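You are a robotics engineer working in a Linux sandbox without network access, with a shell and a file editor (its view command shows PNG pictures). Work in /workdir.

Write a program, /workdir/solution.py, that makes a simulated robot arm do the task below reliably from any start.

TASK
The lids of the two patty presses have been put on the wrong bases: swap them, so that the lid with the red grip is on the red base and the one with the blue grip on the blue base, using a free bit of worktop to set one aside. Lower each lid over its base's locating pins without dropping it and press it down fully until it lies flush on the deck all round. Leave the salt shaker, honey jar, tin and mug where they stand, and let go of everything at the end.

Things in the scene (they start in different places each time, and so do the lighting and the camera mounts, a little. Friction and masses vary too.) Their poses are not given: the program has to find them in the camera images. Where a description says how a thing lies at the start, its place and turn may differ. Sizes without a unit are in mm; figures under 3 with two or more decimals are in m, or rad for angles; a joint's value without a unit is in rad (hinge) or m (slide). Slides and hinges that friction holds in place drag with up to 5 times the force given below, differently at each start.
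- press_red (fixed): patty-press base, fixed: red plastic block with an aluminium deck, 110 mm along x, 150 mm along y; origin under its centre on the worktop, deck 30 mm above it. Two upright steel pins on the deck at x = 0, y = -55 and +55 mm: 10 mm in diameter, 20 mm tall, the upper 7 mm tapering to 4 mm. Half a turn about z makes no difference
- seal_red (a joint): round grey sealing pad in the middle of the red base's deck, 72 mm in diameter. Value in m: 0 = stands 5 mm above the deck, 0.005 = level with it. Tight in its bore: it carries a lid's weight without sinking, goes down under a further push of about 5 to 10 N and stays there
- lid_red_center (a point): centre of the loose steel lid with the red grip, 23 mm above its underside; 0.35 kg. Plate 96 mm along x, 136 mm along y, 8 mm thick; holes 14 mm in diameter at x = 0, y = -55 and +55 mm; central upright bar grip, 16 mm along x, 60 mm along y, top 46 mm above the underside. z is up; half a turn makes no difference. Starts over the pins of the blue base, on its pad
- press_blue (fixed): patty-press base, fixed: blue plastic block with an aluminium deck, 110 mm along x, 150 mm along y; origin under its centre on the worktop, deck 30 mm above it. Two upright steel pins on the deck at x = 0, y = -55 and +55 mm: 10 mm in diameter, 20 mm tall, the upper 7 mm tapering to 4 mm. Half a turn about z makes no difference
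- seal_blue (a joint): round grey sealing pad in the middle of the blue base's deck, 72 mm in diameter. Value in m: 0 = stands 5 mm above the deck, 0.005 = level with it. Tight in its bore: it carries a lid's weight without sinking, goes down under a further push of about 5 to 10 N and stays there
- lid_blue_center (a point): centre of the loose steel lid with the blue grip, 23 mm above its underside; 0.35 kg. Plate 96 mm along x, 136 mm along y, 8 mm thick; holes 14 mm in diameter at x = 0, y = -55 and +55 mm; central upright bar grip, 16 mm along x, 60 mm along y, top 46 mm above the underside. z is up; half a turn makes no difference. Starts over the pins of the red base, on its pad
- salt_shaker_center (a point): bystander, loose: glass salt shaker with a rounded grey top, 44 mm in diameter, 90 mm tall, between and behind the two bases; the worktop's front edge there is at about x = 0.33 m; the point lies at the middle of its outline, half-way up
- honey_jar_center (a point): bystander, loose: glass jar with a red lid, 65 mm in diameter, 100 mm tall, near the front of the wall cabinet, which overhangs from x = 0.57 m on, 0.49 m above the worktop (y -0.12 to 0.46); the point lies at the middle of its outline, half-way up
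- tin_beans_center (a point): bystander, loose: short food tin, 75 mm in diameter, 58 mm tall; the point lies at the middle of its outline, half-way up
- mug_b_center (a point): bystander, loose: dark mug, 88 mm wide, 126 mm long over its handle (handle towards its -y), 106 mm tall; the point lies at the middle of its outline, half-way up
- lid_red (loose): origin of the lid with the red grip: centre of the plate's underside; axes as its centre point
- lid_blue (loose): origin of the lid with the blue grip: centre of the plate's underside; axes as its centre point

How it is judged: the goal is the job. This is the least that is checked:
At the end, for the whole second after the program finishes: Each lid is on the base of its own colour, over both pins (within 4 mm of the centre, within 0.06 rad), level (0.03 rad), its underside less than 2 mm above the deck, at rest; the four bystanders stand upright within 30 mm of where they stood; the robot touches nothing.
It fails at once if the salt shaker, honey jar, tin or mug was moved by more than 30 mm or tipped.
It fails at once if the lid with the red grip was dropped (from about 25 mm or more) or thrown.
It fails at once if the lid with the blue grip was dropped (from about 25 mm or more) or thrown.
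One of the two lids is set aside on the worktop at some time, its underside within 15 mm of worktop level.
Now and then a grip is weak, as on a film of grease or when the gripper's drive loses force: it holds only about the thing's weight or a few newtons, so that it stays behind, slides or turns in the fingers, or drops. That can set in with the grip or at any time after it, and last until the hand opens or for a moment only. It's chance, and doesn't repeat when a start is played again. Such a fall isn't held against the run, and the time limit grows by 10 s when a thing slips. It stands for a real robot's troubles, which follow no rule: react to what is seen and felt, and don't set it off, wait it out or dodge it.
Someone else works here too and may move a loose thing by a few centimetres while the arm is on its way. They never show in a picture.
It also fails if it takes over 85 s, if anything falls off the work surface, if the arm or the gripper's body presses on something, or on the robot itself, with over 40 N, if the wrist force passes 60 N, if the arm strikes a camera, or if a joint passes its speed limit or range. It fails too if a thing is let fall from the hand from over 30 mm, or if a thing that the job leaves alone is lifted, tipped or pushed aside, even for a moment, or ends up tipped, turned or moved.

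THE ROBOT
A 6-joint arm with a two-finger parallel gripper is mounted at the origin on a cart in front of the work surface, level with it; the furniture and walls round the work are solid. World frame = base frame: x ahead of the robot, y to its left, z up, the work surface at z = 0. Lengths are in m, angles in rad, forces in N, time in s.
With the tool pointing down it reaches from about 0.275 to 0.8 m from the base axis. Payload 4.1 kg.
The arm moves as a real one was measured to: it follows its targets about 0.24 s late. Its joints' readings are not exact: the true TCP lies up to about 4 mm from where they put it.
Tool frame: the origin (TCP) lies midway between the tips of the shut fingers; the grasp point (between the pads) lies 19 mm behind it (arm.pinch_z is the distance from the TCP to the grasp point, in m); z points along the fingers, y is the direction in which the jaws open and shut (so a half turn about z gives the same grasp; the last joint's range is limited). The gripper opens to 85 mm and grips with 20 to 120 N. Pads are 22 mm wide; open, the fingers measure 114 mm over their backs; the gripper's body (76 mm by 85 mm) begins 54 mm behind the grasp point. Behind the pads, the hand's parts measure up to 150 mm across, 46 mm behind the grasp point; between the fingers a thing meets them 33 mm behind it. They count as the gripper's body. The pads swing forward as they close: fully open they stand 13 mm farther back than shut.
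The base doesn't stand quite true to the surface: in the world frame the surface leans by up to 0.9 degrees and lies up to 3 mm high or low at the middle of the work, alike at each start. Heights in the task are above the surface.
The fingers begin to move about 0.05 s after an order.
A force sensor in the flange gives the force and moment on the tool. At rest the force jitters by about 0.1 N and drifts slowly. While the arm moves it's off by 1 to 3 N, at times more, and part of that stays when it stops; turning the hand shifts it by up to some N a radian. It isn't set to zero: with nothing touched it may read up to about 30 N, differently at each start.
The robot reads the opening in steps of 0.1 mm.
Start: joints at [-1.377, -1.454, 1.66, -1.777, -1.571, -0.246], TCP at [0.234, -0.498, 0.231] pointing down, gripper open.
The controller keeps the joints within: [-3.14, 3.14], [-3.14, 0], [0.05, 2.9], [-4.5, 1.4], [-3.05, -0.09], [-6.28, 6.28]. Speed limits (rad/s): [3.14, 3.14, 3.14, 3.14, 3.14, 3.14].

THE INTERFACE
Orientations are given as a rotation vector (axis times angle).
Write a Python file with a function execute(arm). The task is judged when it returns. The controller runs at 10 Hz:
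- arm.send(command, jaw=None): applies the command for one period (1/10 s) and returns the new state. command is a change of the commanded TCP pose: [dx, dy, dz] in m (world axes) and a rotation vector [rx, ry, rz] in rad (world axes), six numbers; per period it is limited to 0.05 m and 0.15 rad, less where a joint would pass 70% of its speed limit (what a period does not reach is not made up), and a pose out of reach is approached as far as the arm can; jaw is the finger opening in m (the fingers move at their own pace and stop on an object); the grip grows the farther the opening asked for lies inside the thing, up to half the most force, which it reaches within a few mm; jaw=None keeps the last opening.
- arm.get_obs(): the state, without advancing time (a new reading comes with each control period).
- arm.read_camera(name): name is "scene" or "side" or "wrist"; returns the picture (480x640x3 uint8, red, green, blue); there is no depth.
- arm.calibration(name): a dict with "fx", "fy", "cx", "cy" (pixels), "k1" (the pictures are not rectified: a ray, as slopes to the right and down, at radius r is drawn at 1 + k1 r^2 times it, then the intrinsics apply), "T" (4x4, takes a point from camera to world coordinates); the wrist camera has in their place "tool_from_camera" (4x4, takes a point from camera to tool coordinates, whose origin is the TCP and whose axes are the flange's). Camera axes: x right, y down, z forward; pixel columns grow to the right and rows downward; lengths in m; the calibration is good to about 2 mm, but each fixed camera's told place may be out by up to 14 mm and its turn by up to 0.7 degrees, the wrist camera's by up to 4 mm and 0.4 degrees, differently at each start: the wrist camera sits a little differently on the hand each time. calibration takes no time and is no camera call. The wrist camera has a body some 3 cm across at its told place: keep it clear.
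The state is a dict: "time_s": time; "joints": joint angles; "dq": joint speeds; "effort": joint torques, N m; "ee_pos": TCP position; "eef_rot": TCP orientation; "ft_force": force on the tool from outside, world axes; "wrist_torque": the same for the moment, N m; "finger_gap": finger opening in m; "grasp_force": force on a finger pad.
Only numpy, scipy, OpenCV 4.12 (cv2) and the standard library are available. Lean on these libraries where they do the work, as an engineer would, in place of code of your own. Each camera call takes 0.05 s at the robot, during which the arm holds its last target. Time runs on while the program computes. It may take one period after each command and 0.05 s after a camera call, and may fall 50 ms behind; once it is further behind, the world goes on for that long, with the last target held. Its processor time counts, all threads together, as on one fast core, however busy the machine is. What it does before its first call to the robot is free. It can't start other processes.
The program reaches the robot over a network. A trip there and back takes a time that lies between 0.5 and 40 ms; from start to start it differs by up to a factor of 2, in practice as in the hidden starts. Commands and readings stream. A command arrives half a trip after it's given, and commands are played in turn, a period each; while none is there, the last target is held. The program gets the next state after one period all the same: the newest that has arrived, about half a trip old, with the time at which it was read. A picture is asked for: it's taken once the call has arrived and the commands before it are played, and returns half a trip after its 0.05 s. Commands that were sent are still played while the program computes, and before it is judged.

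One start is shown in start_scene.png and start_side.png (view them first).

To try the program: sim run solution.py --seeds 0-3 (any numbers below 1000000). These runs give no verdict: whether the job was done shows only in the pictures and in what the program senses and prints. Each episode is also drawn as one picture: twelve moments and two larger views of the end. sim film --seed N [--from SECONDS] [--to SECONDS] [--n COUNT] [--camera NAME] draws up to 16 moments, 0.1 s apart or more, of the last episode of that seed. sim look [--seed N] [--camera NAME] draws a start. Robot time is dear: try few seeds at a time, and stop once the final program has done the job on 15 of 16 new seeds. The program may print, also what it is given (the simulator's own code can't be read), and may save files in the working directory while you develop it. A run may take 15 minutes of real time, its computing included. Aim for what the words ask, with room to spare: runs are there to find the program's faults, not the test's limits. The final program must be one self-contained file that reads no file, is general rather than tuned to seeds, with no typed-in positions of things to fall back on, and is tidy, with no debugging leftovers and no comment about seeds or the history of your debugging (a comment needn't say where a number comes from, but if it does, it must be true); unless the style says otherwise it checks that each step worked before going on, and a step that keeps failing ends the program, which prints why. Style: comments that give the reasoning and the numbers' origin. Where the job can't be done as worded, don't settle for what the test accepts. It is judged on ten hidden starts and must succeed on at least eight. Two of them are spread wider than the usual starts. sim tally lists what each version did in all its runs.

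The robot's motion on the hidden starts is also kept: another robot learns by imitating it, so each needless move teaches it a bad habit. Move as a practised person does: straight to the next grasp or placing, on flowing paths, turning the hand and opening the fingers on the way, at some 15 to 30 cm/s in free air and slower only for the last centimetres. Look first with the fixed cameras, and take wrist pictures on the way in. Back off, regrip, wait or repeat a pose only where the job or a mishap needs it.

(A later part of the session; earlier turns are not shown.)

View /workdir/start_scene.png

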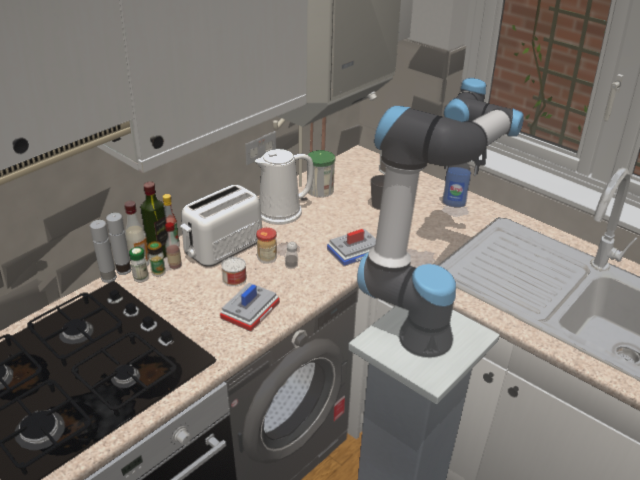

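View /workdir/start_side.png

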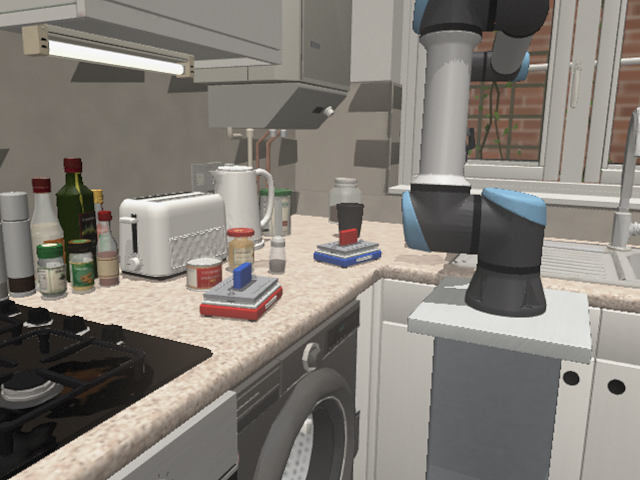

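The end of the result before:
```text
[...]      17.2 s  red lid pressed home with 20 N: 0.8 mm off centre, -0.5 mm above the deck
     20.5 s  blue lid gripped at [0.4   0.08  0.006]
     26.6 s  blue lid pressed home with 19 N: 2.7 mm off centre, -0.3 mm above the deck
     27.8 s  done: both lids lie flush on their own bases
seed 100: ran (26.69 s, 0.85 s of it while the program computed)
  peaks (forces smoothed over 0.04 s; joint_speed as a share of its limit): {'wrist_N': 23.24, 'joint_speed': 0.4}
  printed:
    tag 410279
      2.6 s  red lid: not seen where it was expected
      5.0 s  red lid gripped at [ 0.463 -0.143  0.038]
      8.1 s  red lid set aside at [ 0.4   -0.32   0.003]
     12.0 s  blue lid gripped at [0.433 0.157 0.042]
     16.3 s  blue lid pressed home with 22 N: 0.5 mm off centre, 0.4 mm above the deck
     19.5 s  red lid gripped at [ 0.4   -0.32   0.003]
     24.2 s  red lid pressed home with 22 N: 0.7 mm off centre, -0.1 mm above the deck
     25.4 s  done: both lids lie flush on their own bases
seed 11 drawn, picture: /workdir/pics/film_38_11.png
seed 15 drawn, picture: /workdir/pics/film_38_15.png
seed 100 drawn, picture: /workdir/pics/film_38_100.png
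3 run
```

```bash
cd /workdir && python3 dev/an.py t 410279 0 5.2; python3 dev/an.py t 744610 17 27; python3 dev/an.py k 671507 744610 410279; python3 dev/an.py s 410279 0.8 1.2 1.6 2.0 2.3 2.6 3.2 3.8
```

View /workdir/dev/m.png

```text
0.66 [ 236.9 -494.1  230.4] [ 234.2 -497.6  231.3] v  0 F[-0.  -0.1 -0.1] gap 83.1 0
0.66       track red False [ 478.8 -175.3   35.     0.     0.    30. ] 
0.66       track blue False [450.4 126.7  35.    0.    0.  -30. ] 
0.76 [ 243.7 -485.1  228.2] [ 234.8 -496.8  231.1] v 10 F[-1.1 -0.3 -0.4] gap 69.7 0
0.86 [ 259.4 -464.4  222.9] [ 237.4 -493.4  230.2] v 43 F[-0.2 -0.8  0.5] gap 55.3 0
0.94       track red False [ 478.8 -175.3   35.     0.     0.    30. ] 
1.04 [ 280.7 -436.3  215.8] [ 250.6 -476.5  226. ] v119 F[-0.4 -0.5  0.3] gap 50.0 0
1.04       track blue False [450.4 126.7  35.    0.    0.  -30. ] 
1.14 [ 296.7 -415.2  210.5] [ 260.4 -464.   222.8] v162 F[-0.6 -0.2  0.2] gap 50.0 0
1.24 [ 318.3 -386.8  203.4] [ 274.3 -446.3  218.3] v230 F[-0.   0.2  1.2] gap 50.0 0
1.32       track red False [ 478.8 -175.3   35.     0.     0.    30. ] 
1.42 [ 339.8 -358.5  196.2] [ 302.1 -410.3  209.2] v265 F[-0.1  0.7 -0.2] gap 50.0 0
1.42       track blue False [450.4 126.7  35.    0.    0.  -30. ] 
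1.52 [ 355.8 -337.4  190.9] [ 316.1 -391.9  204.6] v236 F[1.3 0.5 1.5] gap 50.0 0
1.62 [ 377.3 -309.1  183.7] [ 332.  -371.2  199.3] v267 F[-0.7 -0.2  1. ] gap 50.0 0
1.69       track red False [ 478.8 -175.3   35.     0.     0.    30. ] 
1.85 [ 398.9 -280.7  176.6] [ 366.7 -325.   187.6] v253 F[-0.8  0.6 -0.4] gap 50.0 0
1.85       track blue False [450.4 126.7  35.    0.    0.  -30. ] 
1.95 [ 414.8 -259.7  171.3] [ 377.8 -310.3  183.9] v188 F[0.2 0.3 0.7] gap 50.0 0
2.05 [ 430.7 -238.7  165.6] [ 392.1 -291.7  179.2] v239 F[ 1.  -0.3  1. ] gap 50.0 0
2.15 [ 451.3 -211.6  152.9] [ 407.5 -271.7  174. ] v258 F[ 0.2 -0.5 -0.2] gap 50.0 0
2.23       track red False [ 478.8 -175.3   35.     0.     0.    30. ] 
2.38 [ 469.4 -187.8  132.6] [ 440.9 -227.1  158.5] v248 F[-1.2  0.6  0.9] gap 50.0 0
2.38       track blue False [450.4 126.7  35.    0.    0.  -30. ] 
2.48 [ 478.5 -175.8  108.2] [ 451.1 -213.8  150.9] v184 F[-1.2  0.2  1.2] gap 50.0 0
2.56       track red False [ 478.8 -175.3   35.     0.     0.    30. ] 
2.71 [ 478.5 -175.8  141. ] [ 471.9 -185.6  120.7] v205 F[ 0.8  0.3 -0.9] gap 50.0 0
2.81 [ 478.5 -175.8  141. ] [ 475.2 -180.3  121.1] v 64 F[ 0.4  0.8 -0.9] gap 50.0 0
2.91 [ 478.5 -175.8  141. ] [ 477.3 -178.   129.7] v 92 F[ 0.5 -0.   0.9] gap 50.0 0
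3.01 [ 478.5 -175.8  141. ] [ 478.1 -176.9  135.5] v 59 F[-0.2  0.3  1.1] gap 50.0 0
3.11 [ 478.5 -175.8  141. ] [ 478.3 -176.3  138.5] v 30 F[0.5 0.3 0.4] gap 50.0 0
3.18       track red True [ 463.6 -143.1   37.9    0.7    0.7   28. ] [[ 1.  -0.6 -0.3 23.8]]
3.37 [ 476.7 -171.7  140.8] [ 478.4 -175.9  140.7] v  9 F[ 0.   0.3 -0.2] gap 50.0 0
3.47 [ 470.6 -157.6  140.1] [ 478.  -174.9  140.8] v 11 F[ 0.2 -0.3  0.1] gap 50.0 0
3.55       track red True [ 463.2 -142.2   37.8    0.7    0.7   28. ] [[ 1.  -0.7 -0.3 23.3]]
3.65 [ 465.4 -145.7  125.5] [ 473.9 -165.1  140.4] v 58 F[ 0.2 -0.7  1.4] gap 50.0 0
3.65       track blue False [450.4 126.7  35.    0.    0.  -30. ] 
3.75 [ 464.1 -142.8   99.7] [ 471.3 -158.6  136.9] v 78 F[0.2 0.3 1.4] gap 50.0 0
3.83       track red True [ 463.2 -142.7   37.1    0.4    0.6   28. ] [[ 1.1 -0.8 -0.2 59.5]]
3.92 [ 463.7 -143.    76.8] [ 466.8 -148.2  115.8] v137 F[-0.4  1.8  0.7] gap 50.0 0
3.92       track blue False [450.4 126.7  35.    0.    0.  -30. ] 
4.03 [ 463.5 -142.9   62. ] [ 465.7 -145.6  102.2] v139 F[-0.1  0.7  1. ] gap 50.0 0
4.10       track red True [ 463.3 -143.2   37.4   -0.     0.7   27.9] [[ 1.1 -0.7 -0.2 87.3]]
4.20 [ 463.5 -143.2   52.5] [ 464.3 -143.7   76.6] v147 F[0.3 0.9 0. ] gap 50.0 0
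4.20       track blue False [450.4 126.7  35.    0.    0.  -30. ] 
4.30 [ 463.4 -143.2   49.4] [ 464.  -143.4   66.7] v 99 F[-0.3  0.3  1. ] gap 50.0 0
4.40 [ 463.4 -143.2   49.4] [ 463.7 -143.3   58.8] v 79 F[-0.  -0.1  0.9] gap 50.0 0
4.48       track red True [ 462.9 -142.3   37.5   -0.     0.4   27.8] [[ 1.2 -1.7 -0.2 57.1]]
4.63 [ 463.  -142.2   49.5] [ 463.5 -143.2   51. ] v 34 F[-0.1 -0.1 -0. ] gap 47.6 0
4.73 [ 463.  -142.2   49.5] [ 463.4 -143.    50.1] v  9 F[ 0.5 -0.4  0.4] gap 33.0 0
4.83 [ 463.  -142.2   49.5] [ 463.2 -142.7   49.8] v  5 F[-0.2  0.6  1. ] gap 18.0 0
4.93 [ 463.  -142.2   49.5] [ 463.2 -142.5   49.8] v  1 F[-0.3 -0.4  2.8] gap 15.2 61
5.01       held red True [ 0.  -0.2  0.6  0.  -0.  -0. ] 
5.11 [ 463.  -142.2   54. ] [ 463.2 -142.5   49.8] v  0 F[ 0.6 -1.7  1.5] gap 15.2 61
17.03 [472.2 244.4  49. ] [472.9 244.6  48.8] v  1 F[ 0.7 -1.5  0.3] gap 17.6 0
17.13 [472.2 244.4  49. ] [472.2 244.4  48.1] v 10 F[ 0.6 -1.2  0.4] gap 32.2 0
17.31 [472.2 244.4  53.5] [472.2 244.4  48.7] v  4 F[ 0.5 -1.  -0.3] gap 50.0 0
17.41 [472.2 244.4  65. ] [472.2 244.4  49.9] v 12 F[ 0.2 -1.5 -0. ] gap 50.0 0
17.51 [472.2 244.4  91. ] [472.1 244.4  54.2] v 43 F[ 0.6 -1.5 -1.3] gap 50.0 0
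17.58       track blue False [400.1  80.    6.5   0.5   0.3 -11.5] [[-0.2  2.   0.1 11.9]]
17.68 [471.  241.5 111.8] [472.6 244.4  74.8] v118 F[ 0.5 -0.3  0.7] gap 50.0 0
17.78 [464.8 227.3 119.5] [472.3 243.7  87.7] v130 F[ 0.8 -0.7 -0.3] gap 50.0 0
17.88 [452.7 199.7 125.7] [470.6 239.4 101.3] v143 F[0.5 0.4 0.9] gap 50.0 0
17.97       track blue False [400.1  80.    6.5   0.5   0.3 -11.5] [[-0.2  2.   0.1 11.9]]
18.07 [440.9 172.5 128. ] [460.6 215.8 118.5] v168 F[0.5 0.1 1.2] gap 50.0 0
18.17 [429.4 146.1 127.1] [454.2 200.7 123.2] v170 F[ 0.9 -0.7  0.7] gap 50.0 0
18.25       track blue False [400.1  80.    6.5   0.5   0.3 -11.5] [[-0.2  2.   0.1 11.9]]
18.35 [417.6 119.  120.4] [439.2 165.6 126.8] v209 F[ 0.7 -0.6  0.5] gap 50.0 0
18.45 [406.3  93.  104.2] [431.9 148.6 125.7] v186 F[ 0.4 -0.7  1.3] gap 50.0 0
18.53       track blue True [400.3  78.8   3.5   0.5   0.3 -11.2] [[-0.2  2.   0.1 11.9]]
18.70 [400.7  79.1  78.4] [412.6 104.9 109.8] v201 F[ 0.7 -0.8  1.2] gap 50.0 0
18.80 [400.5  78.4  51.6] [408.6  95.1 100.9] v138 F[-0.   0.2  1.3] gap 50.0 0
18.88       track blue True [400.6  80.7   3.1   0.5   0.3 -11.5] [[-0.2  2.   0.1 11.9]]
19.03 [400.6  79.7  33.8] [402.5  81.5  64.4] v169 F[ 0.1 -0.9 -0.2] gap 50.0 0
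19.13 [400.7  80.6  21.9] [401.8  80.   53.4] v111 F[ 0.3 -0.5  0.7] gap 50.0 0
19.22       track blue True [400.4  80.3   3.3   0.5   0.3 -11.5] [[-0.2  2.   0.1 11.9]]
19.32 [400.4  80.2  15.3] [401.1  80.1  32.7] v113 F[-0.2  0.   0.8] gap 50.0 0
19.42 [400.4  80.2  15.3] [400.9  80.3  25.5] v 73 F[ 0.4 -0.5  0.7] gap 50.0 0
19.52 [400.4  80.2  15.3] [400.6  80.2  20.3] v 52 F[ 1.4 -0.3  0.7] gap 50.0 0
19.60       track blue True [400.2  80.    5.9   0.5   0.3 -11.5] [[-0.2  2.   0.1 11.9]]
19.70 [400.3  80.1  16.6] [400.5  80.2  16.5] v 21 F[ 0.4 -0.3  0.8] gap 50.0 0
19.80 [400.3  79.9  17.9] [400.4  80.2  16.1] v  4 F[ 0.4 -0.4  1.1] gap 50.0 0
19.90 [400.3  79.9  17.9] [400.3  80.1  16.6] v  5 F[ 0.5 -0.3  0.8] gap 50.0 0
20.00 [400.3  79.9  17.9] [400.3  80.   17.2] v  6 F[ 0.8 -0.3  0.7] gap 50.0 0
20.10 [400.3  79.9  17.9] [400.3  80.   17.6] v  4 F[ 0.7 -0.1  0.3] gap 47.6 0
20.20 [400.3  79.9  17.9] [400.3  80.   17.8] v  2 F[ 0.6 -0.3  0.3] gap 33.0 0
20.30 [400.3  79.9  17.9] [400.3  79.9  17.9] v  1 F[ 0.7 -0.2  0.3] gap 18.0 0
20.40 [400.3  79.9  17.9] [400.4  79.9  18. ] v  2 F[ 1.5 -0.1  1.5] gap 15.2 59
20.48       held blue True [ 0.   0.   0.4 -0.   0.  -0. ] 
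20.58 [400.3  79.9  22.5] [400.4  79.9  18. ] v  0 F[ 1.2 -0.5 -0.2] gap 15.2 59
20.68 [400.3  79.9  33.9] [400.   80.   18.8] v  9 F[ 0.2 -0.4 -3. ] gap 15.2 58
20.78 [400.3  79.5  60.5] [399.9  80.   23.1] v 42 F[ 0.6 -1.  -4.3] gap 15.2 58
20.86       held blue True [ 0.   0.   0.4 -0.   0.  -0. ] 
20.96 [401.3  70.5  95.1] [400.6  79.6  43.8] v119 F[ 0.8 -0.1 -3.7] gap 15.2 58
21.06 [402.8  56.3 116.8] [401.   77.4  59.9] v162 F[ 1.1 -0.1 -4.1] gap 15.2 58
21.16 [405.7  29.3 138. ] [402.5  70.8  81.2] v224 F[-1.1 -0.4 -2.9] gap 15.2 58
21.23       held blue True [ 0.   0.   0.6 -0.   0.  -0. ] 
21.33 [409.1  -2.2 147. ] [405.7  46.8 116.9] v246 F[-0.8 -1.1 -1.3] gap 15.2 58
21.43 [411.9 -28.5 147.5] [407.1  30.5 129.9] v209 F[ 0.9  2.  -2. ] gap 15.2 58
21.53 [415.8 -64.7 147.5] [409.5   8.9 138.6] v235 F[ 0.9  0.6 -2. ] gap 15.2 58
21.62       held blue True [ 0.   0.   0.5 -0.   0.  -0. ] 
21.72 [ 419.7 -100.9  147.5] [414.4 -37.2 145.2] v255 F[ 0.3 -1.7 -2.6] gap 15.2 58
21.82 [ 422.6 -127.8  147.5] [416.7 -59.7 146.4] v226 F[-0.6  1.8 -2.7] gap 15.2 58
21.92 [ 426.5 -164.   147.5] [419.6 -85.5 147. ] v260 F[ 0.3  0.4 -3.4] gap 15.2 58
22.00       held blue True [ 0.   0.   0.4 -0.   0.  -0. ] 
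22.10 [ 430.4 -200.2  147.7] [ 425.  -135.2  147.4] v272 F[ 0.5 -1.3 -2.8] gap 15.2 58
22.20 [ 433.3 -227.1  147.5] [ 427.3 -158.3  147.6] v232 F[ 0.2 -0.3 -2.9] gap 15.2 58
22.30 [ 437.1 -262.9  142.5] [ 430.2 -184.5  147.7] v264 F[ 1.1  1.3 -1.8] gap 15.2 58
22.38       held blue True [ 0.   0.   0.5 -0.   0.  -0. ] 
22.48 [ 440.6 -295.4  127.3] [ 435.5 -234.3  145.1] v273 F[ 1.4 -0.3 -1.3] gap 15.2 58
22.58 [ 442.2 -309.9  110.3] [ 437.8 -256.6  140.5] v229 F[ 1.6 -0.8 -1.2] gap 15.2 58
22.68 [ 442.5 -312.7   87.5] [ 440.  -278.8  130.7] v244 F[ 0.2 -1.5 -2.3] gap 15.2 58
22.76       held blue True [ 0.   0.   0.4 -0.   0.  -0. ] 
22.86 [ 442.4 -312.6   71.6] [ 441.9 -302.7  104.6] v202 F[ 0.4 -0.9 -3.1] gap 15.2 57
22.96 [ 442.4 -312.5   63.4] [ 442.3 -308.2   91.9] v139 F[ 0.8 -1.1 -1.7] gap 15.2 57
23.06 [ 442.3 -312.4   55.6] [ 442.3 -310.6   79.9] v123 F[-0.1  0.3 -3.1] gap 15.2 57
23.13       held blue True [ 0.   0.   0.4 -0.   0.  -0. ] 
23.23 [ 442.3 -312.4   50.4] [ 442.2 -311.9   63.8] v 92 F[ 0.1 -0.2 -3.3] gap 15.2 57
23.33 [ 442.3 -312.3   48.2] [ 442.3 -312.1   58.1] v 56 F[-0.2  0.  -3.2] gap 15.2 57
23.43 [ 442.3 -312.3   48.2] [ 442.2 -312.2   53.6] v 45 F[-0.2 -0.6 -3. ] gap 15.2 57
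23.53 [ 442.3 -312.3   48.2] [ 442.2 -312.1   50.7] v 29 F[ 0.3 -0.5 -2.6] gap 15.2 57
23.62       held blue True [ 0.   0.   0.4 -0.   0.  -0. ] 
23.72 [ 442.3 -312.3   47. ] [ 442.3 -312.4   49. ] v  9 F[-0.2  0.7  6.2] gap 15.2 57
23.82 [ 442.3 -312.3   45.8] [ 442.4 -312.5   48.6] v  5 F[-0.8  0.2  6.3] gap 15.4 57
23.92 [ 442.3 -312.3   44.6] [ 442.4 -312.6   47.7] v  8 F[-1.  -0.1  6.2] gap 15.4 57
24.02 [ 442.3 -312.3   43.6] [ 442.4 -312.6   46.7] v 10 F[-0.9 -0.2  6.9] gap 15.4 57
24.12 [ 442.3 -312.3   43.6] [ 442.4 -312.6   45.6] v 11 F[-0.5 -0.2  5.5] gap 15.4 57
24.22 [ 442.3 -312.3   43.6] [ 442.4 -312.6   44.9] v  7 F[-1.8  0.8  9.5] gap 15.4 57
24.32 [ 442.2 -312.3   43.5] [ 442.4 -312.6   44.5] v  4 F[-1.8  1.   9.2] gap 15.4 57
24.42 [ 442.2 -312.3   43.1] [ 442.4 -312.6   44.3] v  2 F[-2.2  1.   9.2] gap 15.4 57
24.52 [ 442.2 -312.3   42.9] [ 442.4 -312.6   44. ] v  2 F[-1.7  0.7  9.5] gap 15.4 57
24.62 [ 442.2 -312.3   42.6] [ 442.4 -312.6   43.8] v  3 F[-1.6  0.6  8.9] gap 15.4 57
24.72 [ 442.1 -312.2   42.4] [ 442.4 -312.6   43.5] v  3 F[-1.1  0.6  8.7] gap 15.4 57
24.82 [ 442.1 -312.2   42.1] [ 442.4 -312.6   43.3] v  2 F[-1.   0.5  8.8] gap 15.5 57
24.92 [ 442.1 -312.2   41.9] [ 442.3 -312.6   43.1] v  3 F[-0.7  0.3  9. ] gap 15.5 57
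25.02 [ 442.1 -312.2   41.7] [ 442.3 -312.6   42.8] v  2 F[-0.5  0.4  9. ] gap 15.5 57
25.12 [ 442.1 -312.2   41.4] [ 442.3 -312.5   42.6] v  2 F[-0.5  0.4  9. ] gap 15.5 57
25.22 [ 442.1 -312.2   41.2] [ 442.3 -312.5   42.3] v  2 F[-0.3  0.6  9. ] gap 15.5 57
25.32 [ 442.1 -312.2   40.9] [ 442.3 -312.5   42.1] v  2 F[-0.3  0.6  8.8] gap 15.5 57
25.42 [ 442.1 -312.2   40.7] [ 442.3 -312.5   41.9] v  2 F[-0.4  0.4  9.1] gap 15.5 57
25.52 [ 442.1 -312.2   40.5] [ 442.3 -312.5   41.6] v  2 F[-0.2 -0.   9.1] gap 15.5 57
25.62 [ 442.1 -312.2   40.2] [ 442.3 -312.5   41.4] v  2 F[-0.3  0.1  9.2] gap 15.5 57
25.72 [ 442.1 -312.2   40. ] [ 442.3 -312.5   41.2] v  2 F[-0.4  0.1  8.9] gap 15.5 57
25.82 [ 442.1 -312.2   39.8] [ 442.3 -312.5   41. ] v  2 F[-0.4  0.   8.9] gap 15.5 57
25.92 [ 442.1 -312.2   39.6] [ 442.3 -312.5   40.7] v  2 F[-0.6  0.   9.2] gap 15.5 57
26.02 [ 442.1 -312.1   39.3] [ 442.3 -312.5   40.5] v  2 F[-0.4  0.4  9. ] gap 15.5 57
26.12 [ 442.1 -312.1   39.1] [ 442.4 -312.5   40.4] v  1 F[-1.   1.6 13.1] gap 15.5 57
26.22 [ 442.  -312.1   39. ] [ 442.4 -312.6   40.3] v  1 F[-1.8  2.2 16. ] gap 15.5 57
26.30       held blue True [ 0.   0.   3.9 -0.   0.  -0. ] 
26.40 [ 442.  -312.1   40.3] [ 442.5 -312.7   40.2] v  1 F[ 5.2 -0.8 11.4] gap 17.9 5
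26.50 [ 442.  -312.1   40.3] [ 442.2 -312.3   39.7] v  7 F[ 0.3 -0.7  0.6] gap 32.5 0
26.68 [ 442.  -312.1   43.3] [ 442.  -312.1   40. ] v  2 F[ 0.7 -0.8  0.8] gap 50.0 0
26.77 [ 442.  -312.1   51.2] [ 442.  -312.1   40.8] v  8 F[ 0.8 -0.8  0.6] gap 50.0 0
26.88 [ 442.  -312.1   62.4] [ 442.  -312.1   43.7] v 29 F[ 0.3 -0.4 -0.2] gap 50.0 0
26.98 [ 442.  -312.1   75.3] [ 442.  -312.1   49.7] v 60 F[ 1.   0.  -0.2] gap 50.0 0
671507 z 13.6 travel 0.0..0.1 drag 7 end 7 t 0.2 | z 44.9 travel 4.9..7.7 drag 12 end 23 t 1.2 | z 47.3 travel 4.9..6.3 drag 13 end 19 t 1.2
744610 z 17.8 travel 0.0..0.1 drag 11 end 11 t 0.2 | z 49.0 travel 5.0..6.5 drag 11 end 19 t 1.3 | z 40.3 travel 8.7..10.4 drag 12 end 19 t 2.9
410279 z 14.1 travel 0.0..0.7 drag 7 end 7 t 0.2 | z 44.6 travel 4.5..5.6 drag 13 end 22 t 1.1 | z 48.0 travel 5.0..7.7 drag 13 end 22 t 1.2
```

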